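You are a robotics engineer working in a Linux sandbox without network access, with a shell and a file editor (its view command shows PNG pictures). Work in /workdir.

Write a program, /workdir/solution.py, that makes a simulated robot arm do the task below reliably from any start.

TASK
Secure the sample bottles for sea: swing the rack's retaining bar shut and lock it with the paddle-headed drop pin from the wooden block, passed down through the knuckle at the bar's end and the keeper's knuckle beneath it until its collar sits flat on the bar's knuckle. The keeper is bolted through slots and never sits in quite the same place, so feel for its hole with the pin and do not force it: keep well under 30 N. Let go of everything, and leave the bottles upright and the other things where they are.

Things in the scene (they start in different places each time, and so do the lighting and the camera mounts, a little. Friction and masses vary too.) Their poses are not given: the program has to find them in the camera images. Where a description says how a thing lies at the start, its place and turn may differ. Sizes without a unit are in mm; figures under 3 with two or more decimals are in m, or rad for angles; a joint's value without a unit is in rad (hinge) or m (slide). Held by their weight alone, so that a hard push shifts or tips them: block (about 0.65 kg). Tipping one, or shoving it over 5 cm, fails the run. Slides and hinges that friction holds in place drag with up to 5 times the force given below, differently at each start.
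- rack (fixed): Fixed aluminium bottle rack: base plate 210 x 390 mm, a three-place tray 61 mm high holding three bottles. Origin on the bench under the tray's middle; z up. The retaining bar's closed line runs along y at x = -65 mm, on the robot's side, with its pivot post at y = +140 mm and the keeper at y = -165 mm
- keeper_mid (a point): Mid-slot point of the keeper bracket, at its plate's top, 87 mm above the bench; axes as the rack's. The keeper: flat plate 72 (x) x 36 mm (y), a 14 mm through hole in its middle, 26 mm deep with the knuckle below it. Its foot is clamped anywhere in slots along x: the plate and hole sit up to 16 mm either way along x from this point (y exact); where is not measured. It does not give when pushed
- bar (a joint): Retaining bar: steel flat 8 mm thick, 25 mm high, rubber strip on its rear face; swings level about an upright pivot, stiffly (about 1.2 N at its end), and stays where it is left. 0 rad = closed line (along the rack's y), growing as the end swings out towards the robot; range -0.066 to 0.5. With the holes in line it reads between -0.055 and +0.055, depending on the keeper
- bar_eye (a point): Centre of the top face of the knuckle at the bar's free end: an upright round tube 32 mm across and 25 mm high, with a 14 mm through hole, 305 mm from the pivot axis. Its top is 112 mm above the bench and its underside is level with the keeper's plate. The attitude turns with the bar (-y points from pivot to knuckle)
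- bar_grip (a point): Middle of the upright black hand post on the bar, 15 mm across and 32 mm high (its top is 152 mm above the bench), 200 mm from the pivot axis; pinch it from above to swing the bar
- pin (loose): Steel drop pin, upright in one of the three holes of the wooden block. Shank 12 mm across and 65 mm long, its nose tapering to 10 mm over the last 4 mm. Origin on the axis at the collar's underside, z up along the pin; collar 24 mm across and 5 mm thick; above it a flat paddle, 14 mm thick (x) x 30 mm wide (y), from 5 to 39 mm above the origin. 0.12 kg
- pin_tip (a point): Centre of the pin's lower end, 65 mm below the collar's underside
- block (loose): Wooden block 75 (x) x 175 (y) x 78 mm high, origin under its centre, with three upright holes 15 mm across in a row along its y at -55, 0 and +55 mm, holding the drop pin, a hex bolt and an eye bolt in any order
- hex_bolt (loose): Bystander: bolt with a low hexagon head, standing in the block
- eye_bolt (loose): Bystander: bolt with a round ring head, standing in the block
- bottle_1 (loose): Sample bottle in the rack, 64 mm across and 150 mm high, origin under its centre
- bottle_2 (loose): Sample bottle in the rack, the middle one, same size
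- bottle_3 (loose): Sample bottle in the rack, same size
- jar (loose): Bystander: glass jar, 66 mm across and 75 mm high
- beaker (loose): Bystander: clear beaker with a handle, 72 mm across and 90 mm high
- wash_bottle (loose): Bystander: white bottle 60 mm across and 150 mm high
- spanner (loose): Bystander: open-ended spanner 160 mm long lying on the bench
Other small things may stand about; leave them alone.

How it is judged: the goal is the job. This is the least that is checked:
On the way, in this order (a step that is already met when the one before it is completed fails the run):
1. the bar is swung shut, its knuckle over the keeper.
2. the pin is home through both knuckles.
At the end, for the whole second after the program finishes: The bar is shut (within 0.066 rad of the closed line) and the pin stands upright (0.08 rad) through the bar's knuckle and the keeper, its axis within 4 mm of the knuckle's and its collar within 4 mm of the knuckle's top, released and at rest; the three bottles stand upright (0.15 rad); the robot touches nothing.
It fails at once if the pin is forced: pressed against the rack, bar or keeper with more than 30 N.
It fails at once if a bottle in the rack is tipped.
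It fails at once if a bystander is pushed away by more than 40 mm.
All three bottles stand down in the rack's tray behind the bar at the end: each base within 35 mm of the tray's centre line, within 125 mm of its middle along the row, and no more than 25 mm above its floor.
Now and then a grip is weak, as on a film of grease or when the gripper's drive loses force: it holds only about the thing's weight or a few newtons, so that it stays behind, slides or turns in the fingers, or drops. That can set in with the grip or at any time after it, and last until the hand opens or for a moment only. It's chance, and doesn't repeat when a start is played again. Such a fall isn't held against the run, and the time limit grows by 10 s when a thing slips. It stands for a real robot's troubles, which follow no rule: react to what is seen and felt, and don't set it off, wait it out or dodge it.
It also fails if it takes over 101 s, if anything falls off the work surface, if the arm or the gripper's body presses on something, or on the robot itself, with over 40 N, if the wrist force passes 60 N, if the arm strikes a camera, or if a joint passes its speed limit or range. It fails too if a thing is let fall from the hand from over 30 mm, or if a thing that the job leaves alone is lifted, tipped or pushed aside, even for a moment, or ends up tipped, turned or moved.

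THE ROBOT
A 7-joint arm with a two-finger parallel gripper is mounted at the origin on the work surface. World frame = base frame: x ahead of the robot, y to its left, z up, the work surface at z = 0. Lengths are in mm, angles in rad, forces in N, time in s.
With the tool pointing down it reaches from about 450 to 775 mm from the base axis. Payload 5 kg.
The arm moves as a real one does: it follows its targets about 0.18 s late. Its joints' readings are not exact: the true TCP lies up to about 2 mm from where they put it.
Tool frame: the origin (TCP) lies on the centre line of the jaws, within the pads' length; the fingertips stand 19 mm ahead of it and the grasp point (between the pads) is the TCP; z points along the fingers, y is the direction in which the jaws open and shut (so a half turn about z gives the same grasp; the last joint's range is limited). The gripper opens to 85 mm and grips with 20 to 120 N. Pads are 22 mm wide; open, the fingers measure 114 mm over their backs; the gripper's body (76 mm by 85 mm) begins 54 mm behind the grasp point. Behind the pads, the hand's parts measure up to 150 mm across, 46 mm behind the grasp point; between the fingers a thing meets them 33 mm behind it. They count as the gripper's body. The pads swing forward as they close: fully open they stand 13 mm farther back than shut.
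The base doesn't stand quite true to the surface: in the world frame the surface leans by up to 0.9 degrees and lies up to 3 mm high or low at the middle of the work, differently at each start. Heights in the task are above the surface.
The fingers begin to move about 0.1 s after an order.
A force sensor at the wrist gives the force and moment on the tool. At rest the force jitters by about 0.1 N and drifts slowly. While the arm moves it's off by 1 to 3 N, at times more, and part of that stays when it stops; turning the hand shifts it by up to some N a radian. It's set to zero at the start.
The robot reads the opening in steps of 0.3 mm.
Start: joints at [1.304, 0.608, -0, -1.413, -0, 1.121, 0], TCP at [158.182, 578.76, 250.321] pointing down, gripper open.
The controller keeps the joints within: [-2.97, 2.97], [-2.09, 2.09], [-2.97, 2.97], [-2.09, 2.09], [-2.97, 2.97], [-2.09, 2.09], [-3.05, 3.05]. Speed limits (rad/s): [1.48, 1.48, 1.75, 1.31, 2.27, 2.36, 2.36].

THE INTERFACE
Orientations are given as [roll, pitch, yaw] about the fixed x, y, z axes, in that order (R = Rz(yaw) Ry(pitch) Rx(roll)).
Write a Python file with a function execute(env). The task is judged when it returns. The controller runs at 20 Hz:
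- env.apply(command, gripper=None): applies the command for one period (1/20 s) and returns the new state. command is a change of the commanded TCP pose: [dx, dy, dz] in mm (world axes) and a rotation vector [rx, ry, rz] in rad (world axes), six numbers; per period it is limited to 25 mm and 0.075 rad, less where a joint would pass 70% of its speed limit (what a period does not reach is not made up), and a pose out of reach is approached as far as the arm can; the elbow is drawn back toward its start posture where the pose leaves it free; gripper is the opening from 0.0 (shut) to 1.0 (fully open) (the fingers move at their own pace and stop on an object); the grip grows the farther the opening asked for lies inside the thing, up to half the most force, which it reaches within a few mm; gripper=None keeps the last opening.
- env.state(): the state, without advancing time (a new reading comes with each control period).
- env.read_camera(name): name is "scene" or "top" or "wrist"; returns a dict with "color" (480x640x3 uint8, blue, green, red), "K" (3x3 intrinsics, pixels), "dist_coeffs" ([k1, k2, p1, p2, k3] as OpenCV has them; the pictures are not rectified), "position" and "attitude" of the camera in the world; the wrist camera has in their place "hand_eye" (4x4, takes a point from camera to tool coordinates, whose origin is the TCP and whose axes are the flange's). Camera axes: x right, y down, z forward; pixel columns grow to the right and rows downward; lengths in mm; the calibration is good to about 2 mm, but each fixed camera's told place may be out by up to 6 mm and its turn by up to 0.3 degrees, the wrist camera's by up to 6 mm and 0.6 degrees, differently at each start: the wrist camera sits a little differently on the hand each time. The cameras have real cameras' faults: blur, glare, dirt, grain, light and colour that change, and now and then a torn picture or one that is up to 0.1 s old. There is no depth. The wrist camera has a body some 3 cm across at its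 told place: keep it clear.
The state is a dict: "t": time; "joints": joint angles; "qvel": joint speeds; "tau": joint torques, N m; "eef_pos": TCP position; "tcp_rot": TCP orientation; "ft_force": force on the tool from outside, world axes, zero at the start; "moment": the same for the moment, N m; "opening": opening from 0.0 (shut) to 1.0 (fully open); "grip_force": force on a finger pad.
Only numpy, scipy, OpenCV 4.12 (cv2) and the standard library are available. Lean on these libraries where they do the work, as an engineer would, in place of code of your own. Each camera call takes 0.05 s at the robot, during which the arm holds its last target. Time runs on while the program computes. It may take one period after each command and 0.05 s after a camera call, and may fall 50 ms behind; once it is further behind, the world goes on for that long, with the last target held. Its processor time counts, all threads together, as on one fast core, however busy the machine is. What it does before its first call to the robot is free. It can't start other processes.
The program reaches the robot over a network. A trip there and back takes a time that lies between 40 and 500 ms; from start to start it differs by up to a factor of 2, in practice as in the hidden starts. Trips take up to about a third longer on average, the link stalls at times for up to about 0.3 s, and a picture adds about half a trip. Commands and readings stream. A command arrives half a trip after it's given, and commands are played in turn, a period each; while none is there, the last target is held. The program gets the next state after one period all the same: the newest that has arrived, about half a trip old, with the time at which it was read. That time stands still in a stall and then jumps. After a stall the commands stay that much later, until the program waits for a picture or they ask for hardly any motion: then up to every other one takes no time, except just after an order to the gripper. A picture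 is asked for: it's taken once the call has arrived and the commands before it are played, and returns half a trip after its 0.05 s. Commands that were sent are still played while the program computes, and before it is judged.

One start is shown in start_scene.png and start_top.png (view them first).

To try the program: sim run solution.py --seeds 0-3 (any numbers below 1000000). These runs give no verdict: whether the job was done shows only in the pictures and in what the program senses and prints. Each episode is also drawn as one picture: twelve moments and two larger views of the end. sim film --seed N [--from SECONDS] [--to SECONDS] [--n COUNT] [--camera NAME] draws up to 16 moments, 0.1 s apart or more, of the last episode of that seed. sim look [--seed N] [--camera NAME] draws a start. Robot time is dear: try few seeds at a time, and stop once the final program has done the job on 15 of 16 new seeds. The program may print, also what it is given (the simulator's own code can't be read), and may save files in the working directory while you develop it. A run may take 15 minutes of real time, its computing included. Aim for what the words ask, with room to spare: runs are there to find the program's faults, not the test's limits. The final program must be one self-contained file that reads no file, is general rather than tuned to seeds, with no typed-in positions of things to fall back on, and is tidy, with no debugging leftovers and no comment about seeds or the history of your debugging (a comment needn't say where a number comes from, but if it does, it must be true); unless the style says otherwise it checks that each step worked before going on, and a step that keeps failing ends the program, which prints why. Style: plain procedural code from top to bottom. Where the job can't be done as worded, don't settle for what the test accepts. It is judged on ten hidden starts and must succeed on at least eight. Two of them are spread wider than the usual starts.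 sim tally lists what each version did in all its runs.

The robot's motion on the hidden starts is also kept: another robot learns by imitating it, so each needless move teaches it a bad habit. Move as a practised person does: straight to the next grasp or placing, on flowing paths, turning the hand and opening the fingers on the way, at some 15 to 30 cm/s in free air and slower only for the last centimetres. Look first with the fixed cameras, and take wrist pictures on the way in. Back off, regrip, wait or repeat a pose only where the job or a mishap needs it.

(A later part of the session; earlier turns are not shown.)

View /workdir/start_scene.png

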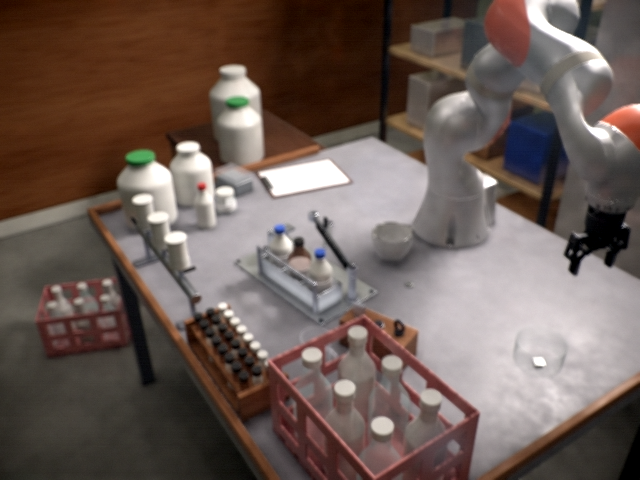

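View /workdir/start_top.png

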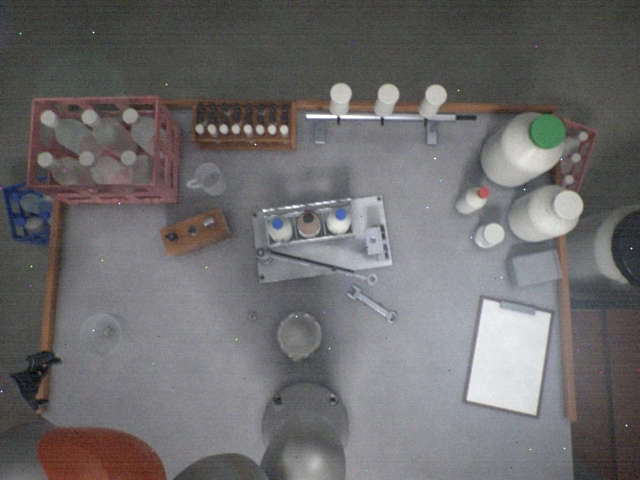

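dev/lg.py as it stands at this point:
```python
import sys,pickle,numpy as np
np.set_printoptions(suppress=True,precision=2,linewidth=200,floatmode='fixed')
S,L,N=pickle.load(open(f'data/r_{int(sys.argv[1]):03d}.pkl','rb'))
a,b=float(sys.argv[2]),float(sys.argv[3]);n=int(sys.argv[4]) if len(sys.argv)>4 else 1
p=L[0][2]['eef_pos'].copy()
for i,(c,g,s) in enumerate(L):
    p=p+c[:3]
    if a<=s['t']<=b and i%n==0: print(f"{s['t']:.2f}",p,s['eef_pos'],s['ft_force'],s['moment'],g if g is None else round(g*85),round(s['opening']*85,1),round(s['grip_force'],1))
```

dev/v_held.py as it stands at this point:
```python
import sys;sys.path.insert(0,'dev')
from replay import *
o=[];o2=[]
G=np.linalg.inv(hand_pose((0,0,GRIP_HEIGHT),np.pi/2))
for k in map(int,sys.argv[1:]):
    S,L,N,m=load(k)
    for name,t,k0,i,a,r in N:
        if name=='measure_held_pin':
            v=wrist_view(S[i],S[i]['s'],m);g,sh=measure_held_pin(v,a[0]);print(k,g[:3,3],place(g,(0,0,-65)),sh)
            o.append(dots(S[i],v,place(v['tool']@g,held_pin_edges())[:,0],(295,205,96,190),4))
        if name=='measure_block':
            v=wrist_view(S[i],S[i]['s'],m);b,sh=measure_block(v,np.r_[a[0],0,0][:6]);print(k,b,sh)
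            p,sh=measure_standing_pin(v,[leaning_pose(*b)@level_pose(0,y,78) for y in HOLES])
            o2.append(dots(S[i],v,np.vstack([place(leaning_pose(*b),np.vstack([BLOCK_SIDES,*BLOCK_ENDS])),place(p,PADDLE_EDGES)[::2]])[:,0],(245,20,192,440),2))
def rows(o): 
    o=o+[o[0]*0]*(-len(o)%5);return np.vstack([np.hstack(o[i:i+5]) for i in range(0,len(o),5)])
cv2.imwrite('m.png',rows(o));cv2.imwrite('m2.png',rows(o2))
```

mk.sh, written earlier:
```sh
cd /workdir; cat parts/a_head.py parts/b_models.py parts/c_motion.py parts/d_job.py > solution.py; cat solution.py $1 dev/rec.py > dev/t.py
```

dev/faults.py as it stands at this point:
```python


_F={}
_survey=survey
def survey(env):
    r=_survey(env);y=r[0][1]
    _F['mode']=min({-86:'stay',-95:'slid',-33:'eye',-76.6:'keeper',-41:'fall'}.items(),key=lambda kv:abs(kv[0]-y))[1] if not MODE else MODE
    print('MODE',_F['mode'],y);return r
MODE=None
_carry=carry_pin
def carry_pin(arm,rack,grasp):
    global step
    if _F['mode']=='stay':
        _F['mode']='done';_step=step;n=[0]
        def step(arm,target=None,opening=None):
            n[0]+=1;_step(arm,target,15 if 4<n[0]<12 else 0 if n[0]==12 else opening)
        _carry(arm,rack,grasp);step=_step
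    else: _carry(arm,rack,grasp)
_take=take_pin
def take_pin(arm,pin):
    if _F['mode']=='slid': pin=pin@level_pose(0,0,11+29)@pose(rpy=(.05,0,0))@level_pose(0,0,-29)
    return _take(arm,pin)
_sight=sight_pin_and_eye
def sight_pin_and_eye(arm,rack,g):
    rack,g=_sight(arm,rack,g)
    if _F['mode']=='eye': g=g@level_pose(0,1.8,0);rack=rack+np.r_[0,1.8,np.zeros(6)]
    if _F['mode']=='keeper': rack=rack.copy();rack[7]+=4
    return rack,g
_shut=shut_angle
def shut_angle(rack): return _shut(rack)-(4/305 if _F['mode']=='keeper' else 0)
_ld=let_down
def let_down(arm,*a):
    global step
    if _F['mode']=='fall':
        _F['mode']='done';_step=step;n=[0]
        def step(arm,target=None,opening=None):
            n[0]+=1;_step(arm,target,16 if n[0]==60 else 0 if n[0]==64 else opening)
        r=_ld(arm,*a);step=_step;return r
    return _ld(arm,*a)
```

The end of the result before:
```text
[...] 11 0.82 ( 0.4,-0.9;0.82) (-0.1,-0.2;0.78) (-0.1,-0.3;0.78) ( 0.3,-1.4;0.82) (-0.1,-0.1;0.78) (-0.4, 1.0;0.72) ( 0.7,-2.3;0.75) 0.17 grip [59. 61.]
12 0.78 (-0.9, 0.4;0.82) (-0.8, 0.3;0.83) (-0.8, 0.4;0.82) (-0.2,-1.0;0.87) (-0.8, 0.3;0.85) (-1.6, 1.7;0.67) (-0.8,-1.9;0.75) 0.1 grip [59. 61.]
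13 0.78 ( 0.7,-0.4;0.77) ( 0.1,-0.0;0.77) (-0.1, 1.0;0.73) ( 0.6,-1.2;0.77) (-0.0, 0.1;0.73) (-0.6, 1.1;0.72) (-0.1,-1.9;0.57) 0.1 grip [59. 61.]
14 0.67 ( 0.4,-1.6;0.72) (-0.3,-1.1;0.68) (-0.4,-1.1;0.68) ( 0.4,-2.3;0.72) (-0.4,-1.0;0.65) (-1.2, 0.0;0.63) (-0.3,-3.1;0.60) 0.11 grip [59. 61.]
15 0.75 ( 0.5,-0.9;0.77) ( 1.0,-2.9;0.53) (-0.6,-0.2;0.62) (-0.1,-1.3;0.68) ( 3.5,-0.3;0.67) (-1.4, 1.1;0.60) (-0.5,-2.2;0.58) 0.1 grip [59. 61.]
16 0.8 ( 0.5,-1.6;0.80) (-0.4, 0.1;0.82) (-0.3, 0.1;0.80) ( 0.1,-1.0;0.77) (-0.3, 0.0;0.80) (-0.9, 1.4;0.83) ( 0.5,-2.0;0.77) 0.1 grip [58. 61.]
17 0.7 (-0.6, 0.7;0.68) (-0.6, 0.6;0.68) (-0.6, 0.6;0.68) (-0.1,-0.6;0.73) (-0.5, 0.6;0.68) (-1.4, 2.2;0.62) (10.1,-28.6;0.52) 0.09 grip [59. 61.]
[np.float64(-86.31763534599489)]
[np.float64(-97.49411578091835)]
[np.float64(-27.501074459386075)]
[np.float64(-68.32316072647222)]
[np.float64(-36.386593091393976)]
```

```bash
cd /workdir; sed -i "s/{-86:'stay',-95:'slid',-33:'eye',-76.6:'keeper',-41:'fall'}/{-86:'stay',-97.5:'slid',-27.5:'eye',-68:'keeper',-36.4:'fall'}/" dev/faults.py; sh dev/mk.sh dev/faults.py; sim run dev/t.py --seeds 7,8,13,14,15 2>&1 | grep -v "mount\|printed\|open_rack"
```

```text
seed 7: ran (32.58 s, 0.66 s of it while the program computed)
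  peaks (forces smoothed over 0.04 s; joint_speed as a share of its limit): {'wrist_N': 13.51, 'joint_speed': 0.36}
    MODE stay -86.31763534599489
      6.8 pinch True
      9.0 measure_shut_rack [658.827 -86.369  -1.293  -0.112   0.015  -0.008  -0.035  10.055] 0.771
     12.8 measure_block [522.687 300.365   4.269   0.064   0.015  -0.008] 0.829
     13.0 measure_standing_pin [518.98  353.448  83.054   0.015  -0.009   0.066] 0.666
     14.1 pinch True
    The pin slipped from the fingers.
     16.8 measure_block [522.784 300.16    4.26    0.064   0.015  -0.008] 0.778
     16.9 measure_standing_pin [518.997 353.349  83.032   0.014  -0.009   0.053] 0.674
     18.0 pinch True
     22.6 measure_held_pin [-0.873  0.06  30.936  3.14  -0.     1.571] 0.833
     22.6 measure_shut_rack [659.384 -84.992  -0.952  -0.112   0.015  -0.008  -0.036   9.938] 0.864
     22.6 let_down None
     31.2 measure_standing_pin [ 585.513 -244.326  107.999   -0.016    0.007    3.035] 0.694
    The bar is shut and the pin is home.
    rec 24
seed 8: ran (35.86 s, 0.81 s of it while the program computed)
  peaks (forces smoothed over 0.04 s; joint_speed as a share of its limit): {'wrist_N': 13.23, 'joint_speed': 0.35}
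    MODE slid -97.49411578091835
      7.0 pinch True
      9.0 measure_shut_rack [595.676 -95.277  -3.381   0.112   0.002   0.004  -0.007   3.133] 0.759
     13.7 measure_block [436.276 221.061  -0.599  -0.541   0.002   0.004] 0.931
     14.0 measure_standing_pin [465.272 267.9    77.369   0.001  -0.004   2.419] 0.794
     15.1 pinch True
     20.7 measure_held_pin [ 0.701  0.329 46.914 -3.096  0.002  1.571] 0.783
     20.7 measure_shut_rack [595.638 -94.378  -3.472   0.113   0.002   0.003  -0.005   2.942] 0.853
     21.2 let_down None
     34.4 measure_standing_pin [ 552.989 -266.026  108.357   -0.002   -0.003   -3.018] 0.617
    The bar is shut and the pin is home.
    rec 25
seed 13: ran (36.27 s, 0.92 s of it while the program computed)
  peaks (forces smoothed over 0.04 s; joint_speed as a share of its limit): {'wrist_N': 12.35, 'joint_speed': 0.33}
    MODE eye -27.501074459386075
      6.8 pinch True
      9.1 measure_shut_rack [611.37  -32.936  -3.963  -0.098   0.      0.003   0.038 -11.986] 0.663
     12.5 measure_block [472.737 283.41    0.691  -0.27   -0.      0.003] 0.915
     12.8 measure_standing_pin [487.722 336.314  78.621  -0.      0.003   0.011] 0.795
     13.9 pinch True
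    The pin slipped from the fingers.
     16.7 measure_block [472.795 283.031   0.521  -0.27   -0.001   0.004] 0.915
     16.9 measure_standing_pin [487.657 335.931  78.412  -0.001   0.004   0.031] 0.798
     18.1 pinch True
     22.8 measure_held_pin [-0.895 -0.106 31.044  3.137 -0.001  1.571] 0.567
     22.9 measure_shut_rack [611.563 -33.027  -4.322  -0.099  -0.003   0.004   0.038 -11.996] 0.767
     22.9 let_down -0.5642493498421288
     26.6 let_down None
     34.9 measure_standing_pin [ 519.197 -187.935  108.58     0.004   -0.004    3.067] 0.742
    The bar is shut and the pin is home.
    rec 27
seed 14: ran (40.95 s, 1.37 s of it while the program computed)
  peaks (forces smoothed over 0.04 s; joint_speed as a share of its limit): {'wrist_N': 12.46, 'joint_speed': 0.42}
    MODE keeper -68.32316072647222
      6.5 pinch True
      8.6 measure_shut_rack [587.806 -75.973  -1.953   0.139  -0.006  -0.012  -0.029   5.051] 0.682
     11.6 measure_block [539.471 218.613  -2.603   0.422  -0.006  -0.012] 0.847
     11.8 measure_standing_pin [561.221 168.47   75.995   0.008   0.012  -3.016] 0.647
     13.2 pinch True
     17.3 measure_held_pin [-0.756 -0.202 31.02  -3.141 -0.001  1.571] 0.7
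     17.3 measure_shut_rack [589.204 -75.094  -2.526   0.137  -0.005  -0.012  -0.031   5.079] 0.829
     17.3 let_down -24.66271749182946
     22.7 let_down -25.045418928013547
     24.4 let_down -24.920833772360737
     25.8 let_down -25.02989817530471
     27.3 let_down -24.995752833273556
     28.9 let_down None
     33.6 measure_standing_pin [ 553.459 -245.225  149.992    0.007    0.011   -2.958] 0.269
     33.8 measure_standing_pin [ 553.566 -245.276  149.993    0.008    0.01    -2.947] 0.268
     34.0 measure_standing_pin [ 553.559 -245.218  149.993    0.008    0.01    -2.949] 0.265
     37.0 measure_block [539.656 218.459  -2.44    0.421  -0.006  -0.012] 0.831
     37.1 measure_standing_pin [516.635 269.324  74.965  -0.011  -0.008   0.512] 0.134
     37.3 measure_block [540.703 214.556   2.224   0.425  -0.006  -0.012] 0.736
     37.4 measure_standing_pin [516.702 264.931  79.623  -0.012  -0.008   0.532] 0.111
     37.6 measure_block [540.789 214.624   2.191   0.424  -0.006  -0.012] 0.732
     37.7 measure_standing_pin [516.853 264.996  79.589  -0.011  -0.008   0.513] 0.109
     38.9 measure_block [540.419 218.851   4.269   0.42   -0.007  -0.012] 0.716
     39.0 measure_standing_pin [561.481 168.695  82.873  -0.012  -0.007   0.53 ] 0.146
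     39.2 measure_block [540.441 218.795   4.132   0.421  -0.007  -0.012] 0.676
     39.3 measure_standing_pin [562.361 168.809  82.742   0.01    0.009  -2.792] 0.149
     39.5 measure_block [540.465 218.843   4.196   0.421  -0.007  -0.012] 0.73
     39.6 measure_standing_pin [562.355 168.927  82.807   0.011   0.009  -2.779] 0.144
    Stopped: the pin stands neither in the block nor in the bar's eye.
    rec 26
seed 15: ran (25.14 s, 0.62 s of it while the program computed)
  peaks (forces smoothed over 0.04 s; joint_speed as a share of its limit): {'wrist_N': 11.69, 'joint_speed': 0.33}
    MODE fall -36.386593091393976
      6.5 pinch True
      9.1 measure_shut_rack [562.938 -40.863  -6.293  -0.184   0.011  -0.007   0.025  -8.065] 0.659
     12.9 measure_block [406.587 381.071   0.736   0.609   0.011  -0.007] 0.831
     13.0 measure_standing_pin [374.534 425.096  79.02    0.003  -0.013   0.778] 0.616
     14.1 pinch True
     19.1 measure_held_pin [-0.855  0.024 37.14   3.133 -0.001  1.571] 0.65
     19.1 measure_shut_rack [564.265 -38.84   -5.969  -0.185   0.011  -0.007   0.023  -8.148] 0.865
     19.1 let_down None
    The pin slipped from the fingers.
     23.8 measure_standing_pin [ 461.314 -189.548  103.686    0.012   -0.003   -0.291] 0.684
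    The bar is shut and the pin is home.
    rec 28
seed 7 drawn, picture: /workdir/pics/film_34_7.png
seed 8 drawn, picture: /workdir/pics/film_34_8.png
seed 13 drawn, picture: /workdir/pics/film_34_13.png
seed 14 drawn, picture: /workdir/pics/film_34_14.png
seed 15 drawn, picture: /workdir/pics/film_34_15.png
5 run
```

```bash
cd /workdir; sim film --seed 14 --from 21 --to 33 --n 12 --camera wrist; python3 dev/lg.py 26 21.5 33 4 | cut -c1-130; python3 dev/v_held.py 25 28 17 27 >/dev/null; python3 dev/lg.py 28 14.4 19.2 4|cut -c1-130
```

View /workdir/m.png

View /workdir/pics/film_34_14.png

```text
picture: /workdir/pics/part_0_14.png
21.62 [ 554.14 -245.98  181.40] [ 554.09 -245.96  181.92] [ 0.09  0.39 -1.27] [-0.00  0.02  0.00] None 13.1 59.4
21.82 [ 554.14 -245.98  180.96] [ 554.09 -245.96  181.48] [ 0.34  0.22 -1.12] [ 0.01  0.01 -0.00] None 13.1 59.4
22.02 [ 554.04 -245.99  181.77] [ 554.17 -246.02  181.28] [-1.20  0.83  7.78] [0.11 0.41 0.01] None 13.1 60.7
22.23 [ 551.75 -246.30  182.26] [ 554.01 -245.99  181.50] [ 0.16  0.51 -1.22] [ 0.01  0.01 -0.00] None 13.1 59.5
22.43 [ 551.65 -246.31  182.24] [ 552.67 -246.17  182.15] [ 3.18  1.13 -1.80] [ 0.17 -0.88  0.01] None 13.1 59.3
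22.62 [ 551.65 -246.31  182.24] [ 552.03 -246.25  182.26] [ 3.37  0.75 -1.87] [ 0.14 -0.87  0.01] None 13.1 59.3
22.82 [ 551.65 -246.32  181.89] [ 551.93 -246.26  182.27] [ 3.73  0.90 -1.63] [ 0.14 -0.88  0.01] None 13.1 59.3
23.02 [ 551.66 -246.32  181.50] [ 551.93 -246.27  182.07] [ 3.34  0.94 -0.52] [ 0.16 -0.83  0.01] None 13.1 59.3
23.23 [ 551.66 -246.32  181.12] [ 551.94 -246.28  181.69] [ 3.16  0.89 -0.66] [ 0.15 -0.84  0.01] None 13.1 59.3
23.43 [ 551.67 -246.32  180.74] [ 551.95 -246.28  181.34] [2.90 0.78 1.23] [ 0.17 -0.76  0.00] None 13.1 59.5
23.62 [ 552.23 -246.24  181.94] [ 551.99 -246.33  181.15] [1.99 1.17 5.82] [ 0.23 -0.52  0.01] None 13.1 60.5
23.82 [ 555.83 -245.74  182.30] [ 552.23 -246.17  181.64] [ 0.39  0.47 -1.07] [ 0.04 -0.13  0.01] None 13.1 59.4
24.02 [ 556.60 -245.63  182.25] [ 554.64 -245.88  182.14] [-2.77 -0.48 -0.80] [-0.18  0.85  0.00] None 13.1 59.4
24.23 [ 556.60 -245.63  182.25] [ 555.96 -245.68  182.10] [-2.97  0.50 -1.19] [-0.09  0.92  0.00] None 13.1 59.4
24.43 [ 556.60 -245.63  182.13] [ 556.21 -245.67  182.10] [-3.33  0.18 -1.04] [-0.11  0.92  0.00] None 13.1 59.4
24.62 [ 556.61 -245.63  181.67] [ 556.28 -245.68  182.04] [-3.19 -0.35 -1.05] [-0.17  0.87  0.00] None 13.1 59.4
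24.83 [ 556.61 -245.64  181.20] [ 556.28 -245.67  181.65] [-3.02 -0.14 -1.08] [-0.15  0.88 -0.00] None 13.1 59.4
25.02 [ 556.61 -245.63  181.63] [ 556.33 -245.71  181.39] [-4.15  0.37  6.13] [-0.09  1.22  0.01] None 13.1 60.4
25.23 [ 554.94 -246.97  182.39] [ 556.31 -245.73  181.44] [-3.63  0.20  2.09] [-0.09  1.05  0.00] None 13.1 60.0
25.43 [ 554.33 -247.46  182.31] [ 555.52 -246.49  182.08] [-0.16  0.09 -2.08] [-0.00  0.02  0.01] None 13.1 59.4
25.62 [ 554.33 -247.46  182.31] [ 554.56 -247.13  182.23] [ 0.97  2.61 -2.02] [ 0.61 -0.30  0.02] None 13.1 59.4
25.82 [ 554.33 -247.46  182.19] [ 554.47 -247.18  182.26] [ 1.18  3.18 -2.05] [ 0.75 -0.47  0.02] None 13.1 59.3
26.02 [ 554.34 -247.46  181.73] [ 554.46 -247.20  182.21] [ 1.26  3.24 -0.95] [ 0.79 -0.42  0.01] None 13.1 59.4
26.23 [ 554.34 -247.46  181.31] [ 554.46 -247.20  181.84] [ 1.64  3.54 -0.93] [ 0.80 -0.42  0.02] None 13.1 59.4
26.43 [ 554.35 -247.47  180.89] [ 554.47 -247.20  181.43] [1.60 3.26 0.53] [ 0.81 -0.37  0.01] None 13.1 59.5
26.62 [ 554.27 -246.94  182.05] [ 554.54 -247.24  181.29] [0.20 3.76 8.33] [0.97 0.04 0.01] None 13.1 60.9
26.82 [ 553.92 -244.50  182.26] [ 554.39 -246.83  181.70] [ 0.91  1.36 -1.75] [ 0.37 -0.30  0.01] None 13.1 59.4
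27.02 [ 553.92 -244.49  182.26] [ 553.99 -245.16  182.15] [ 0.25 -0.19 -1.47] [-0.09 -0.10  0.00] None 13.1 59.4
27.23 [ 553.92 -244.49  182.26] [ 554.06 -244.69  182.27] [ 1.69 -1.43 -1.56] [-0.40 -0.43 -0.01] None 13.1 59.4
27.43 [ 553.93 -244.49  181.91] [ 554.06 -244.64  182.28] [ 1.84 -1.54 -1.58] [-0.44 -0.45 -0.00] None 13.1 59.4
27.62 [ 553.93 -244.49  181.51] [ 554.08 -244.64  182.07] [ 1.97 -1.24 -1.11] [-0.41 -0.47  0.00] None 13.1 59.5
27.82 [ 553.93 -244.49  181.12] [ 554.07 -244.65  181.69] [ 1.16 -1.67 -0.86] [-0.46 -0.45 -0.00] None 13.1 59.5
28.02 [ 553.94 -244.49  180.75] [ 554.09 -244.67  181.36] [ 0.98 -1.61  2.65] [-0.44 -0.27 -0.00] None 13.1 59.9
28.23 [ 552.68 -245.06  182.27] [ 554.10 -244.68  181.33] [ 0.33 -1.07  3.79] [-0.36 -0.13  0.00] None 13.1 60.4
28.43 [ 549.46 -246.52  182.25] [ 553.32 -245.10  182.02] [ 3.65 -2.03 -2.04] [-0.59 -1.03  0.00] None 13.1 59.3
28.62 [ 549.17 -246.65  182.22] [ 550.73 -246.08  182.29] [ 3.24  0.56 -1.47] [ 0.17 -0.87 -0.00] None 13.1 59.4
28.82 [ 549.17 -246.65  182.22] [ 549.63 -246.49  182.27] [ 3.29  0.99 -1.85] [ 0.28 -0.85  0.00] None 13.1 59.4
29.02 [ 549.18 -246.66  181.99] [ 549.47 -246.56  182.27] [ 3.57  0.95 -1.64] [ 0.28 -0.84  0.00] None 13.1 59.4
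29.23 [ 549.18 -246.66  181.57] [ 549.47 -246.60  182.14] [ 3.47  0.37 -0.94] [ 0.18 -0.85  0.00] None 13.1 59.4
29.43 [ 549.18 -246.66  181.20] [ 549.47 -246.61  181.76] [ 3.64  0.55 -1.04] [ 0.16 -0.86  0.00] None 13.1 59.4
29.60 [ 549.19 -246.66  180.83] [ 549.47 -246.62  181.45] [ 3.48  0.57 -0.51] [ 0.15 -0.86  0.01] None 13.1 59.4
29.82 [ 549.19 -246.66  180.48] [ 549.48 -246.62  181.05] [ 3.44  1.01 -0.87] [ 0.16 -0.86  0.01] None 13.1 59.4
30.03 [ 549.20 -246.67  180.11] [ 549.48 -246.63  180.65] [ 3.51  0.59 -0.58] [ 0.16 -0.86  0.01] None 13.1 59.4
30.23 [ 549.20 -246.67  179.74] [ 549.49 -246.63  180.30] [ 3.23  0.55 -0.79] [ 0.15 -0.85  0.01] None 13.1 59.4
30.43 [ 549.21 -246.67  179.37] [ 549.49 -246.63  179.93] [ 3.01  0.73 -0.72] [ 0.15 -0.86  0.01] None 13.1 59.4
30.62 [ 549.22 -246.67  178.58] [ 549.49 -246.62  179.56] [ 3.31  0.79 -0.52] [ 0.15 -0.86  0.01] None 13.1 59.4
30.82 [ 549.28 -246.71  172.88] [ 549.51 -246.64  178.84] [ 3.20  0.54 -0.46] [ 0.15 -0.80  0.01] None 13.1 59.4
31.02 [ 549.36 -246.74  165.88] [ 549.56 -246.67  174.68] [3.03 0.64 0.11] [ 0.14 -0.79  0.01] None 13.1 59.4
31.23 [ 549.45 -246.78  158.88] [ 549.63 -246.70  168.14] [ 2.66  1.39 -0.26] [ 0.15 -0.80  0.01] None 13.1 59.5
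31.43 [ 549.53 -246.82  151.88] [ 549.72 -246.73  160.91] [ 3.36  1.15 -0.54] [ 0.15 -0.80  0.01] None 13.1 59.5
31.62 [ 549.59 -246.85  146.27] [ 549.80 -246.77  154.21] [ 2.53  1.30 -0.86] [ 0.14 -0.79  0.02] None 13.1 59.5
31.82 [ 549.62 -246.86  144.35] [ 549.84 -246.79  148.15] [ 3.67  1.11 -1.19] [ 0.14 -0.77  0.01] None 13.1 59.5
32.02 [ 549.62 -246.86  143.96] [ 549.87 -246.81  145.16] [ 3.18  1.07 -1.04] [ 0.13 -0.75  0.02] None 13.1 59.5
32.23 [ 549.62 -246.86  143.96] [ 549.88 -246.82  144.19] [ 3.25  0.55 -1.13] [ 0.12 -0.74  0.01] 36 13.7 29.2
32.42 [ 550.13 -246.63  151.99] [ 549.59 -246.84  144.06] [-0.03  0.45 -0.27] [0.00 0.02 0.01] None 35.9 0.0
32.63 [ 551.94 -245.82  180.53] [ 549.93 -246.65  150.19] [-0.61 -0.11 -1.35] [0.00 0.02 0.01] None 35.9 0.0
32.83 [ 553.51 -245.11  205.34] [ 551.46 -246.11  171.73] [-0.24 -0.50 -1.57] [-0.00  0.01  0.01] None 35.9 0.0
14.56 [374.34 424.77 108.02] [374.32 424.76 108.07] [-2.62 -1.47 19.21] [ 0.07  0.20 -0.02] 0 13.1 46.6
14.75 [374.32 424.75 110.12] [374.39 424.85 108.18] [-0.51 -1.11  6.30] [-0.16  0.14 -0.02] None 13.1 59.6
14.95 [374.20 424.54 131.02] [374.26 424.68 109.64] [ 0.45 -0.79 -1.83] [ 0.01  0.00 -0.03] None 13.1 58.7
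15.15 [374.04 424.28 171.59] [374.18 424.53 124.84] [ 0.66 -0.59 -2.51] [-0.00  0.01 -0.01] None 13.1 58.7
15.36 [374.07 424.33 205.14] [374.30 424.54 160.56] [ 0.23 -0.71 -0.69] [ 0.00  0.00 -0.02] None 13.1 58.7
15.56 [376.57 411.20 225.72] [374.36 424.39 195.40] [-0.74 -0.50 -0.04] [ 0.03  0.01 -0.01] None 13.1 58.7
15.76 [384.35 367.92 236.16] [376.11 414.36 219.37] [-0.85  1.36 -1.73] [ 0.11  0.02 -0.01] None 13.1 58.7
15.96 [393.73 315.29 240.24] [382.88 379.08 232.89] [-1.14 -1.48  0.18] [ 0.04 -0.01  0.00] None 13.1 58.7
16.15 [403.11 262.48 241.21] [391.69 331.66 238.80] [-0.26  0.55 -1.63] [ 0.01 -0.01 -0.01] None 13.1 58.7
16.35 [412.47 209.65 240.56] [401.11 279.30 240.85] [ 0.45  0.59 -0.97] [-0.00 -0.02 -0.02] None 13.1 58.7
16.56 [421.40 156.84 239.38] [410.86 224.34 240.70] [-0.73  0.77 -1.47] [ 0.00 -0.00 -0.02] None 13.1 58.7
16.76 [429.35 104.03 238.26] [419.88 171.56 239.68] [-1.26 -0.20 -1.00] [-0.00 -0.01 -0.01] None 13.1 58.7
16.96 [435.87  51.29 237.22] [428.05 118.81 238.54] [-1.09 -1.37  0.03] [-0.00 -0.01 -0.02] None 13.1 58.7
17.16 [440.06  -1.27 236.34] [434.92  66.12 237.47] [-0.42  0.83 -0.53] [-0.01 -0.01 -0.01] None 13.1 58.7
17.35 [439.29 -52.98 235.78] [439.52  15.75 236.58] [-1.33 -0.82 -0.51] [ 0.00 -0.02 -0.01] None 13.1 58.7
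17.56 [ 435.19 -102.78  235.25] [440.15 -38.39 235.89] [-0.17 -1.93 -2.34] [ 0.01 -0.02 -0.02] None 13.1 58.7
17.76 [ 441.03 -144.67  233.76] [437.16 -88.54 235.35] [-0.93 -1.21 -1.30] [-0.02  0.03 -0.02] None 13.1 58.7
17.96 [ 450.58 -173.21  232.13] [ 440.34 -132.31  234.16] [-0.83 -1.20  0.69] [-0.05  0.01 -0.01] None 13.1 58.7
18.16 [ 457.72 -188.87  231.03] [ 448.36 -164.40  232.63] [-0.84 -1.75 -1.58] [-0.05 -0.01 -0.02] None 13.4 29.6
18.35 [ 459.76 -192.85  230.73] [ 455.45 -183.24  231.44] [-0.11 -1.21 -1.18] [-0.06 -0.01 -0.01] None 12.6 65.2
18.55 [ 459.76 -192.85  230.73] [ 458.93 -191.15  230.79] [-0.44 -0.72 -1.24] [-0.03 -0.01 -0.01] None 12.6 65.2
19.16 [ 459.81 -192.79  230.33] [ 459.71 -192.87  230.68] [-0.63 -0.46 -0.74] [-0.01 -0.01 -0.02] None 12.6 65.2
```

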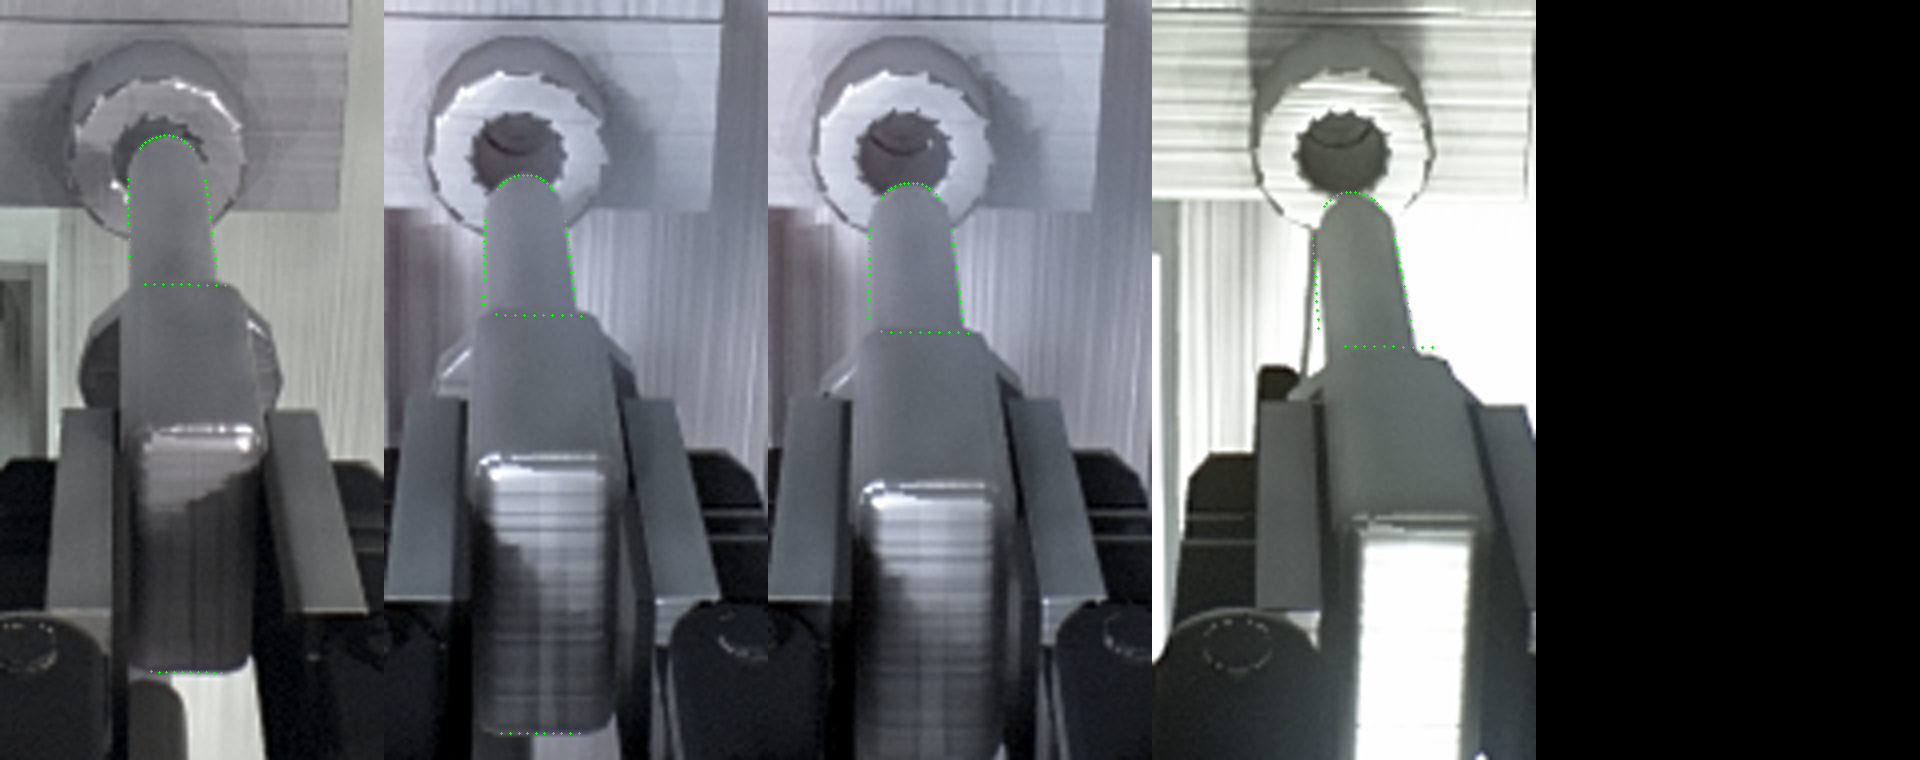

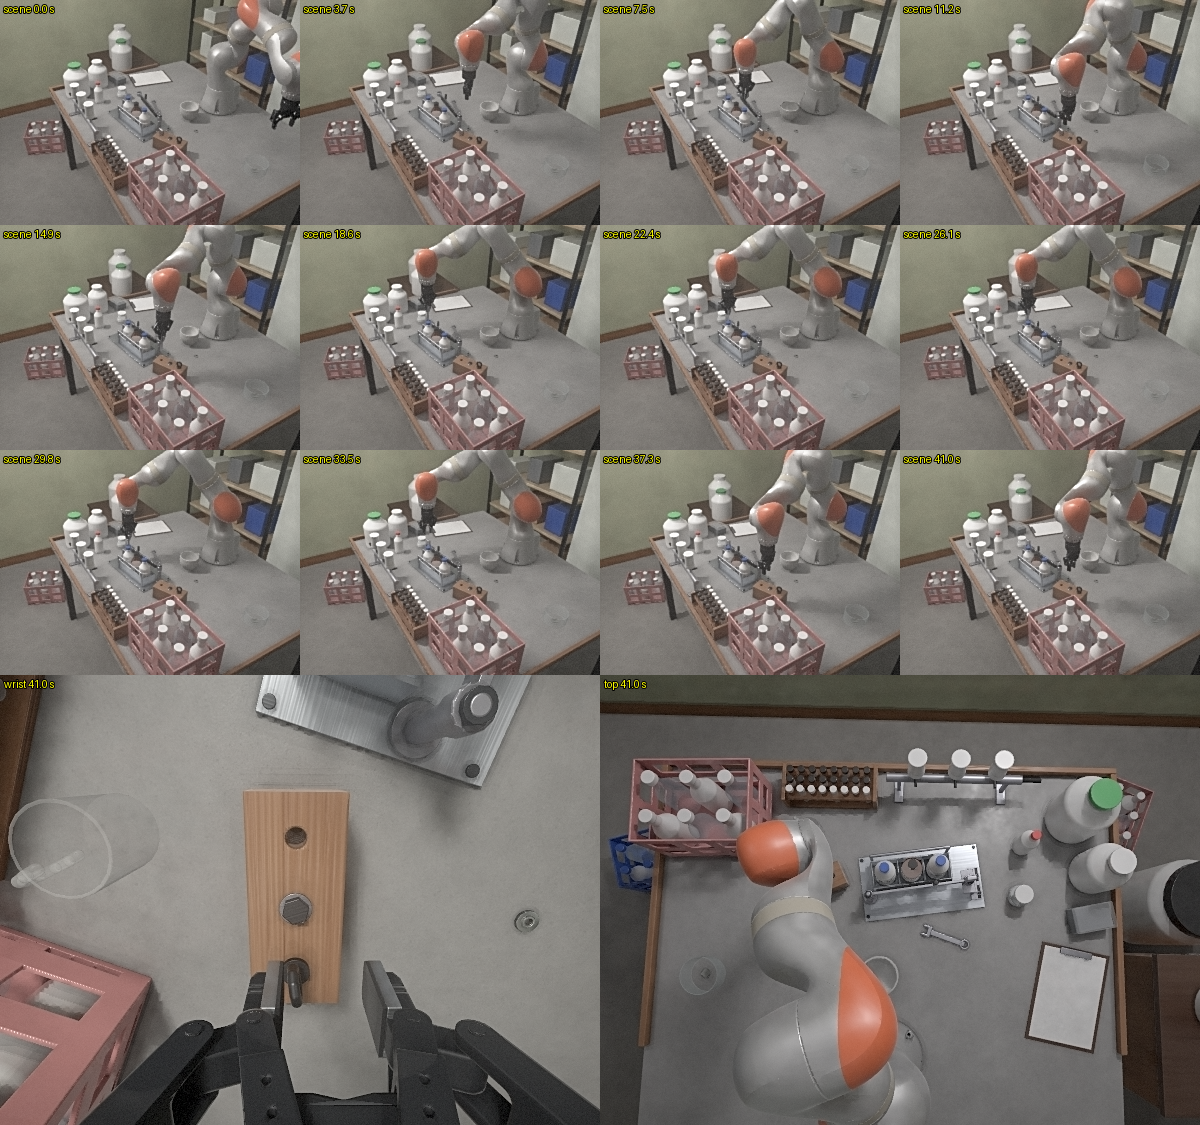

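```bash
cd /workdir; python3 dev/lg.py 28 17.9 18.6 1|cut -c1-130; echo; python3 dev/lg.py 27 14.2 16 1|cut -c1-130; echo;  python3 dev/lg.py 25 15.3 20.7 5|cut -c1-130; echo; python3 dev/lg.py 28 13.9 14.9 1|cut -c1-130;echo; python3 dev/lg.py 27 25 28 3|cut -c1-130
```

```text
17.91 [ 448.24 -167.32  232.51] [ 438.88 -122.35  234.51] [-0.78 -1.36 -0.57] [-0.03  0.01 -0.03] None 13.1 58.7
17.96 [ 450.58 -173.21  232.13] [ 440.34 -132.31  234.16] [-0.83 -1.20  0.69] [-0.05  0.01 -0.01] None 13.1 58.7
18.00 [ 452.75 -178.30  231.79] [ 441.81 -140.04  233.86] [-1.10 -1.20  0.61] [-0.05  0.01 -0.01] None 13.1 58.7
18.06 [ 454.69 -182.59  231.49] [ 444.10 -149.96  233.40] [-0.93 -0.45  0.29] [-0.06 -0.00 -0.02] None 13.1 58.7
18.11 [ 456.36 -186.11  231.24] [ 446.22 -157.59  233.01] [-1.02 -1.19 -1.01] [-0.06 -0.02 -0.02] None 13.1 58.6
18.16 [ 457.72 -188.87  231.03] [ 448.36 -164.40  232.63] [-0.84 -1.75 -1.58] [-0.05 -0.01 -0.02] None 13.4 29.6
18.21 [ 458.72 -190.84  230.88] [ 450.43 -170.45  232.26] [-0.20 -1.38 -1.58] [-0.05 -0.01 -0.01] None 13.7 9.7
18.25 [ 459.36 -192.09  230.79] [ 452.08 -174.87  231.99] [-0.25 -2.07 -2.95] [-0.05  0.01 -0.01] None 12.6 59.3
18.31 [ 459.65 -192.66  230.74] [ 454.16 -180.12  231.64] [-0.48 -1.05 -1.16] [-0.06 -0.02 -0.01] None 12.6 65.2
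18.35 [ 459.76 -192.85  230.73] [ 455.45 -183.24  231.44] [-0.11 -1.21 -1.18] [-0.06 -0.01 -0.01] None 12.6 65.2
18.41 [ 459.76 -192.85  230.73] [ 456.93 -186.67  231.15] [ 0.21 -2.05 -1.88] [-0.04 -0.02 -0.02] None 12.6 65.2
18.46 [ 459.76 -192.85  230.73] [ 457.88 -188.81  230.98] [-0.24 -1.19 -0.68] [-0.06 -0.03 -0.02] None 12.6 65.2
18.50 [ 459.76 -192.85  230.73] [ 458.45 -190.10  230.88] [ 0.10 -0.71 -0.83] [-0.04 -0.03 -0.02] None 12.6 65.2
18.55 [ 459.76 -192.85  230.73] [ 458.93 -191.15  230.79] [-0.44 -0.72 -1.24] [-0.03 -0.01 -0.01] None 12.6 65.2

14.24 [487.82 336.32 107.62] [487.79 336.29 108.47] [ 1.53 -0.14 -0.53] [ 0.00 -0.01 -0.04] 0 35.9 0.0
14.29 [487.82 336.32 107.62] [487.81 336.31 108.14] [ 1.58 -0.21 -0.34] [-0.00 -0.01 -0.05] 0 35.9 0.0
14.34 [487.82 336.32 107.62] [487.81 336.31 107.93] [ 1.48  0.24 -0.17] [-0.00 -0.01 -0.04] 0 32.4 0.0
14.39 [487.82 336.32 107.62] [487.82 336.31 107.80] [ 1.53  0.30 -0.43] [ 0.00 -0.01 -0.04] 0 25.2 0.0
14.43 [487.82 336.32 107.62] [487.82 336.32 107.74] [ 1.61  0.24 -0.14] [-0.00 -0.00 -0.05] 0 19.0 0.0
14.48 [487.82 336.32 107.62] [487.83 336.32 107.72] [-0.30 -0.29  6.99] [-0.14  0.37 -0.04] 0 13.1 60.6
14.53 [487.82 336.32 107.62] [487.85 336.35 107.77] [ 0.92 -0.28  3.83] [-0.11  0.22 -0.04] 0 13.1 60.1
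14.58 [487.82 336.32 107.62] [487.85 336.35 107.76] [ 0.65 -0.12  4.23] [-0.13  0.24 -0.04] 0 13.1 60.2
14.64 [487.83 336.32 108.18] [487.85 336.35 107.76] [ 0.62 -0.40  4.36] [-0.14  0.25 -0.05] None 13.1 60.2
14.69 [487.83 336.32 109.72] [487.87 336.36 107.74] [ 1.09 -0.03  3.24] [-0.08  0.14 -0.04] None 13.1 60.2
14.73 [487.84 336.32 112.75] [487.87 336.35 107.73] [ 1.43  0.37 -0.48] [ 0.00  0.00 -0.05] None 13.4 29.4
14.78 [487.86 336.32 117.20] [487.83 336.33 107.68] [ 1.98  0.27 -0.80] [ 0.02 -0.03 -0.05] None 13.9 8.2
14.83 [487.87 336.33 123.16] [487.80 336.31 107.84] [ 1.41  0.04 -1.00] [ 0.00 -0.02 -0.04] None 13.9 6.1
14.88 [487.90 336.33 130.62] [487.78 336.29 108.45] [ 1.09  0.12 -1.48] [ 0.00 -0.02 -0.04] None 13.9 5.8
14.94 [487.92 336.33 139.59] [487.76 336.27 110.12] [ 1.30  0.10 -1.15] [ 0.01 -0.03 -0.03] None 13.9 5.5
14.99 [487.94 336.33 149.97] [487.76 336.26 112.65] [ 1.39  0.08 -2.03] [-0.00 -0.03 -0.03] None 13.9 5.0
15.03 [487.96 336.34 161.10] [487.77 336.26 115.67] [ 1.41  0.17 -1.72] [ 0.00 -0.03 -0.04] None 13.9 4.6
15.09 [487.98 336.34 172.18] [487.80 336.27 121.43] [ 0.63 -0.38 -1.54] [ 0.01 -0.01 -0.04] None 13.9 3.8
15.14 [487.98 336.34 182.50] [487.86 336.30 127.86] [ 1.80  0.74 -1.34] [-0.01 -0.02 -0.04] None 13.9 4.0
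15.19 [487.98 336.34 191.95] [487.94 336.33 135.65] [ 0.52 -0.45 -2.05] [-0.01 -0.03 -0.04] None 13.7 5.4
15.24 [487.97 336.34 200.52] [488.05 336.39 144.60] [0.86 0.47 0.30] [ 0.01 -0.00 -0.04] None 6.7 0.0
15.29 [487.93 336.21 200.48] [488.15 336.45 154.29] [ 2.07 -0.09  0.04] [ 0.00 -0.01 -0.05] 36 0.5 0.0
15.34 [487.80 335.76 200.35] [488.25 336.50 164.26] [1.05 0.29 1.41] [ 0.00 -0.01 -0.04] 36 0.0 0.0
15.38 [487.51 334.79 200.07] [488.30 336.53 172.48] [1.42 1.32 1.29] [ 0.00 -0.01 -0.04] 36 0.0 0.0
15.44 [487.05 333.26 199.61] [488.37 336.57 182.95] [0.90 0.74 2.13] [ 0.00 -0.00 -0.04] 36 0.0 0.0
15.49 [486.42 331.15 198.99] [488.36 336.52 189.46] [1.06 0.78 1.27] [ 0.01 -0.01 -0.04] 36 3.5 0.0
15.54 [485.63 328.49 198.20] [488.23 336.27 193.67] [0.85 0.16 1.25] [ 0.01 -0.01 -0.03] 36 10.7 0.0
15.59 [484.74 325.50 197.32] [487.99 335.73 196.20] [1.48 0.44 0.82] [ 0.01 -0.01 -0.04] 36 18.2 0.0
15.63 [483.84 322.50 196.43] [487.72 335.02 197.41] [ 1.35  0.01 -0.13] [ 0.02 -0.00 -0.03] 36 24.4 0.0
15.68 [483.02 319.77 195.62] [487.27 333.77 198.08] [1.65 0.62 0.95] [ 0.02 -0.00 -0.03] 36 31.9 0.0
15.74 [482.31 317.38 194.92] [486.64 331.75 198.24] [1.51 0.53 0.09] [ 0.02 -0.01 -0.04] 36 35.9 0.0
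15.79 [481.69 315.32 194.31] [485.98 329.57 197.96] [2.15 0.76 0.51] [ 0.02 -0.00 -0.05] 36 35.9 0.0
15.83 [481.18 313.59 193.80] [485.36 327.53 197.53] [1.05 0.40 0.78] [ 0.02 -0.01 -0.03] 36 35.9 0.0
15.89 [480.76 312.20 193.39] [484.46 324.54 196.81] [ 1.36  0.13 -0.02] [ 0.01 -0.00 -0.03] 36 35.9 0.0
15.93 [480.44 311.14 193.07] [483.95 322.84 196.36] [ 1.10  0.46 -0.54] [-0.00 -0.00 -0.03] 36 35.9 0.0
15.98 [480.23 310.42 192.86] [483.10 320.01 195.59] [ 1.25  0.32 -0.29] [-0.01 -0.00 -0.04] 36 35.9 0.0

15.42 [465.44 267.82 117.37] [465.39 267.81 118.37] [ 0.33  0.74 -0.51] [ 0.04 -0.04 -0.02] 0 35.9 0.0
15.67 [465.44 267.82 117.37] [465.43 267.82 117.44] [ 0.01  0.66 -0.25] [ 0.04 -0.05 -0.02] 0 17.7 0.0
15.92 [465.52 267.90 119.47] [465.50 267.85 117.54] [-0.99 -0.08  7.02] [-0.18  0.20 -0.02] None 12.3 60.7
16.17 [466.47 268.81 149.30] [465.41 267.82 118.37] [ 0.19  0.54 -2.41] [ 0.05 -0.04 -0.01] None 12.3 59.8
16.43 [467.13 269.44 200.49] [466.13 268.43 138.77] [-0.84  0.94 -3.91] [ 0.05 -0.05 -0.01] None 13.4 20.0
16.67 [466.53 260.81 232.71] [467.30 269.36 183.03] [-0.74  0.60 -1.38] [ 0.07 -0.07 -0.00] None 12.0 64.7
16.93 [467.34 216.55 245.47] [466.94 264.60 222.68] [0.15 2.70 0.41] [ 0.13 -0.04 -0.01] None 12.0 64.7
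17.17 [468.78 163.72 248.81] [467.39 232.57 241.03] [0.31 2.62 0.76] [ 0.08 -0.04 -0.01] None 12.0 64.7
17.43 [470.36 110.88 248.49] [468.84 180.52 247.70] [1.24 0.79 0.65] [ 0.03 -0.05 -0.02] None 12.0 64.8
17.60 [472.05  58.18 246.57] [469.92 143.71 248.63] [-1.57  0.40 -1.17] [ 0.02 -0.06 -0.02] None 12.0 64.8
17.93 [473.99   6.00 244.65] [471.62  82.12 247.40] [-1.31  1.12 -0.99] [ 0.06 -0.04 -0.00] None 12.0 64.8
18.16 [476.28 -45.40 242.94] [473.26  38.01 245.77] [ 1.39  0.72 -1.54] [ 0.00 -0.04 -0.03] None 12.0 64.8
18.42 [479.10 -95.57 241.56] [475.41 -15.04 243.88] [-0.35  0.47 -0.09] [-0.01 -0.03 -0.02] None 12.0 64.8
18.67 [ 482.88 -143.46  240.77] [477.87 -65.86 242.31] [ 1.58  1.87 -2.35] [-0.02 -0.03 -0.01] None 12.0 64.8
18.93 [ 492.39 -188.29  240.31] [ 481.16 -116.75  241.13] [-0.37  2.65 -1.53] [-0.02 -0.02 -0.01] None 12.0 64.8
19.18 [ 514.30 -228.20  238.75] [ 486.82 -163.08  240.63] [-1.12  2.37 -1.35] [-0.01  0.02 -0.00] None 12.0 64.8
19.42 [ 536.97 -253.65  236.98] [ 501.75 -205.14  239.78] [0.04 2.34 0.20] [-0.02  0.01 -0.00] None 12.0 64.8
19.68 [ 550.54 -265.66  235.89] [ 525.00 -239.79  238.03] [0.74 3.26 0.51] [-0.03 -0.01  0.00] None 12.0 64.8
19.91 [ 552.66 -267.39  235.72] [ 542.59 -258.37  236.61] [ 1.21  1.35 -0.19] [-0.02 -0.03 -0.01] None 12.0 64.8
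20.17 [ 552.66 -267.39  235.72] [ 551.36 -266.27  235.73] [ 0.67  1.55 -1.55] [-0.01 -0.02  0.00] None 12.0 64.8

13.90 [374.34 424.77 109.24] [374.66 424.62 128.49] [-0.73 -0.07 -0.30] [-0.00 -0.01 -0.01] None 35.9 0.0
13.95 [374.34 424.77 108.36] [374.53 424.70 123.55] [-0.57  0.19 -0.57] [ 0.00 -0.00 -0.01] None 35.9 0.0
14.01 [374.34 424.77 108.05] [374.43 424.72 118.75] [-0.09 -0.22 -0.47] [ 0.01  0.01 -0.02] None 35.9 0.0
14.06 [374.34 424.77 108.02] [374.37 424.73 115.47] [-0.16 -0.03  0.45] [-0.00 -0.01 -0.01] None 35.9 0.0
14.11 [374.34 424.77 108.02] [374.34 424.72 112.95] [-0.56 -0.51 -0.47] [ 0.00 -0.01 -0.02] None 35.9 0.0
14.16 [374.34 424.77 108.02] [374.32 424.73 111.15] [ 0.12 -0.51 -0.54] [ 0.00 -0.01 -0.02] None 35.9 0.0
14.20 [374.34 424.77 108.02] [374.31 424.73 110.11] [-0.32 -0.53  0.09] [ 0.01 -0.02 -0.02] None 35.9 0.0
14.25 [374.34 424.77 108.02] [374.31 424.74 109.29] [-0.02 -1.12  0.60] [ 0.00 -0.01 -0.03] 0 35.9 0.0
14.31 [374.34 424.77 108.02] [374.31 424.75 108.72] [-0.08 -0.95  0.55] [ 0.00 -0.02 -0.02] 0 35.9 0.0
14.36 [374.34 424.77 108.02] [374.32 424.75 108.44] [ 0.05 -0.66  0.51] [ 0.00 -0.01 -0.02] 0 35.9 0.0
14.40 [374.34 424.77 108.02] [374.33 424.76 108.29] [-0.07 -0.52  0.26] [ 0.00 -0.01 -0.01] 0 35.3 0.0
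14.46 [374.34 424.77 108.02] [374.33 424.77 108.17] [-0.04 -0.51  0.49] [ 0.00 -0.01 -0.02] 0 27.6 0.0
14.51 [374.34 424.77 108.02] [374.33 424.77 108.10] [ 0.04 -0.51  0.54] [-0.01 -0.00 -0.01] 0 20.3 0.0
14.56 [374.34 424.77 108.02] [374.32 424.76 108.07] [-2.62 -1.47 19.21] [ 0.07  0.20 -0.02] 0 13.1 46.6
14.61 [374.34 424.77 108.02] [374.39 424.84 108.19] [-0.51 -0.91  5.77] [-0.10  0.09 -0.02] 0 13.1 59.5
14.66 [374.34 424.77 108.02] [374.39 424.84 108.18] [-0.47 -1.23  5.95] [-0.14  0.13 -0.01] 0 13.1 59.6
14.71 [374.33 424.77 108.58] [374.39 424.84 108.18] [-0.65 -0.91  6.19] [-0.15  0.14 -0.01] None 13.1 59.6
14.75 [374.32 424.75 110.12] [374.39 424.85 108.18] [-0.51 -1.11  6.30] [-0.16  0.14 -0.02] None 13.1 59.6
14.80 [374.30 424.72 113.14] [374.39 424.84 108.19] [-0.37 -0.87  5.59] [-0.13  0.11 -0.01] None 13.1 59.5
14.86 [374.27 424.67 117.60] [374.36 424.80 108.29] [ 0.16 -0.62 -1.08] [ 0.00 -0.01 -0.02] None 13.1 58.7

25.03 [ 519.88 -185.88  204.60] [ 519.85 -185.86  205.17] [ 1.07  0.36 -1.44] [ 0.02 -0.00 -0.03] None 13.1 59.1
25.18 [ 519.88 -185.88  204.36] [ 519.85 -185.87  204.95] [ 1.24 -0.06 -1.07] [ 0.01 -0.01 -0.03] None 13.1 59.1
25.34 [ 519.88 -185.88  204.20] [ 519.84 -185.87  204.76] [ 1.28  0.17 -1.13] [ 0.01 -0.01 -0.04] None 13.1 59.1
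25.48 [ 519.87 -185.89  203.98] [ 519.84 -185.87  204.54] [ 1.22 -0.03 -1.05] [ 0.01 -0.01 -0.03] None 13.1 59.1
25.64 [ 519.87 -185.89  203.73] [ 519.84 -185.87  204.31] [ 1.31 -0.16 -1.03] [ 0.02 -0.01 -0.04] None 13.1 59.1
25.78 [ 519.87 -185.89  203.55] [ 519.84 -185.88  204.14] [ 1.25  0.04 -0.27] [ 0.02  0.01 -0.04] None 13.1 59.1
25.93 [ 519.88 -185.88  204.26] [ 519.87 -185.90  204.02] [0.60 0.19 3.78] [ 0.05  0.22 -0.04] None 13.1 59.8
26.09 [ 519.77 -187.00  204.99] [ 519.92 -185.92  203.91] [0.09 0.52 7.52] [ 0.08  0.38 -0.04] None 13.1 60.4
26.24 [ 519.68 -187.87  204.96] [ 519.92 -185.93  203.87] [-0.09  0.44  7.79] [ 0.11  0.42 -0.04] None 13.1 60.5
26.38 [ 519.68 -187.87  204.96] [ 519.86 -186.06  204.25] [ 1.13  0.60 -0.92] [ 0.03 -0.00 -0.04] None 13.1 59.1
26.53 [ 519.68 -187.87  204.96] [ 519.73 -187.09  204.75] [ 1.56  0.41 -0.79] [ 0.02 -0.01 -0.04] None 13.1 59.1
26.68 [ 519.68 -187.87  204.86] [ 519.67 -187.67  204.88] [ 1.13  0.06 -1.19] [ 0.02  0.00 -0.03] None 13.1 59.1
26.84 [ 519.68 -187.87  204.55] [ 519.65 -187.82  204.91] [ 0.93  0.33 -0.95] [ 0.02 -0.01 -0.04] None 13.1 59.1
26.89 [ 519.68 -187.87  204.27] [ 519.65 -187.84  204.91] [ 0.84  0.27 -0.93] [ 0.02 -0.00 -0.03] None 13.1 59.2
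27.12 [ 519.68 -187.87  204.17] [ 519.65 -187.86  204.77] [ 0.94  0.32 -0.96] [ 0.03 -0.01 -0.03] None 13.1 59.1
27.29 [ 519.68 -187.88  203.92] [ 519.64 -187.86  204.47] [ 1.33  0.25 -1.15] [ 0.02 -0.00 -0.04] None 13.1 59.1
27.44 [ 519.67 -187.88  203.68] [ 519.64 -187.86  204.26] [ 1.32  0.10 -0.63] [ 0.03 -0.01 -0.04] None 13.1 59.1
27.58 [ 519.67 -187.88  203.52] [ 519.64 -187.86  204.11] [ 1.42  0.32 -0.73] [ 0.03 -0.00 -0.03] None 13.1 59.2
27.74 [ 519.67 -187.88  203.31] [ 519.65 -187.87  203.85] [ 1.39  0.31 -0.82] [-0.01 -0.04 -0.03] None 13.1 59.2
27.88 [ 519.67 -187.88  203.06] [ 519.65 -187.88  203.66] [ 1.41  0.31 -0.54] [-0.02 -0.05 -0.04] None 13.1 59.2
```

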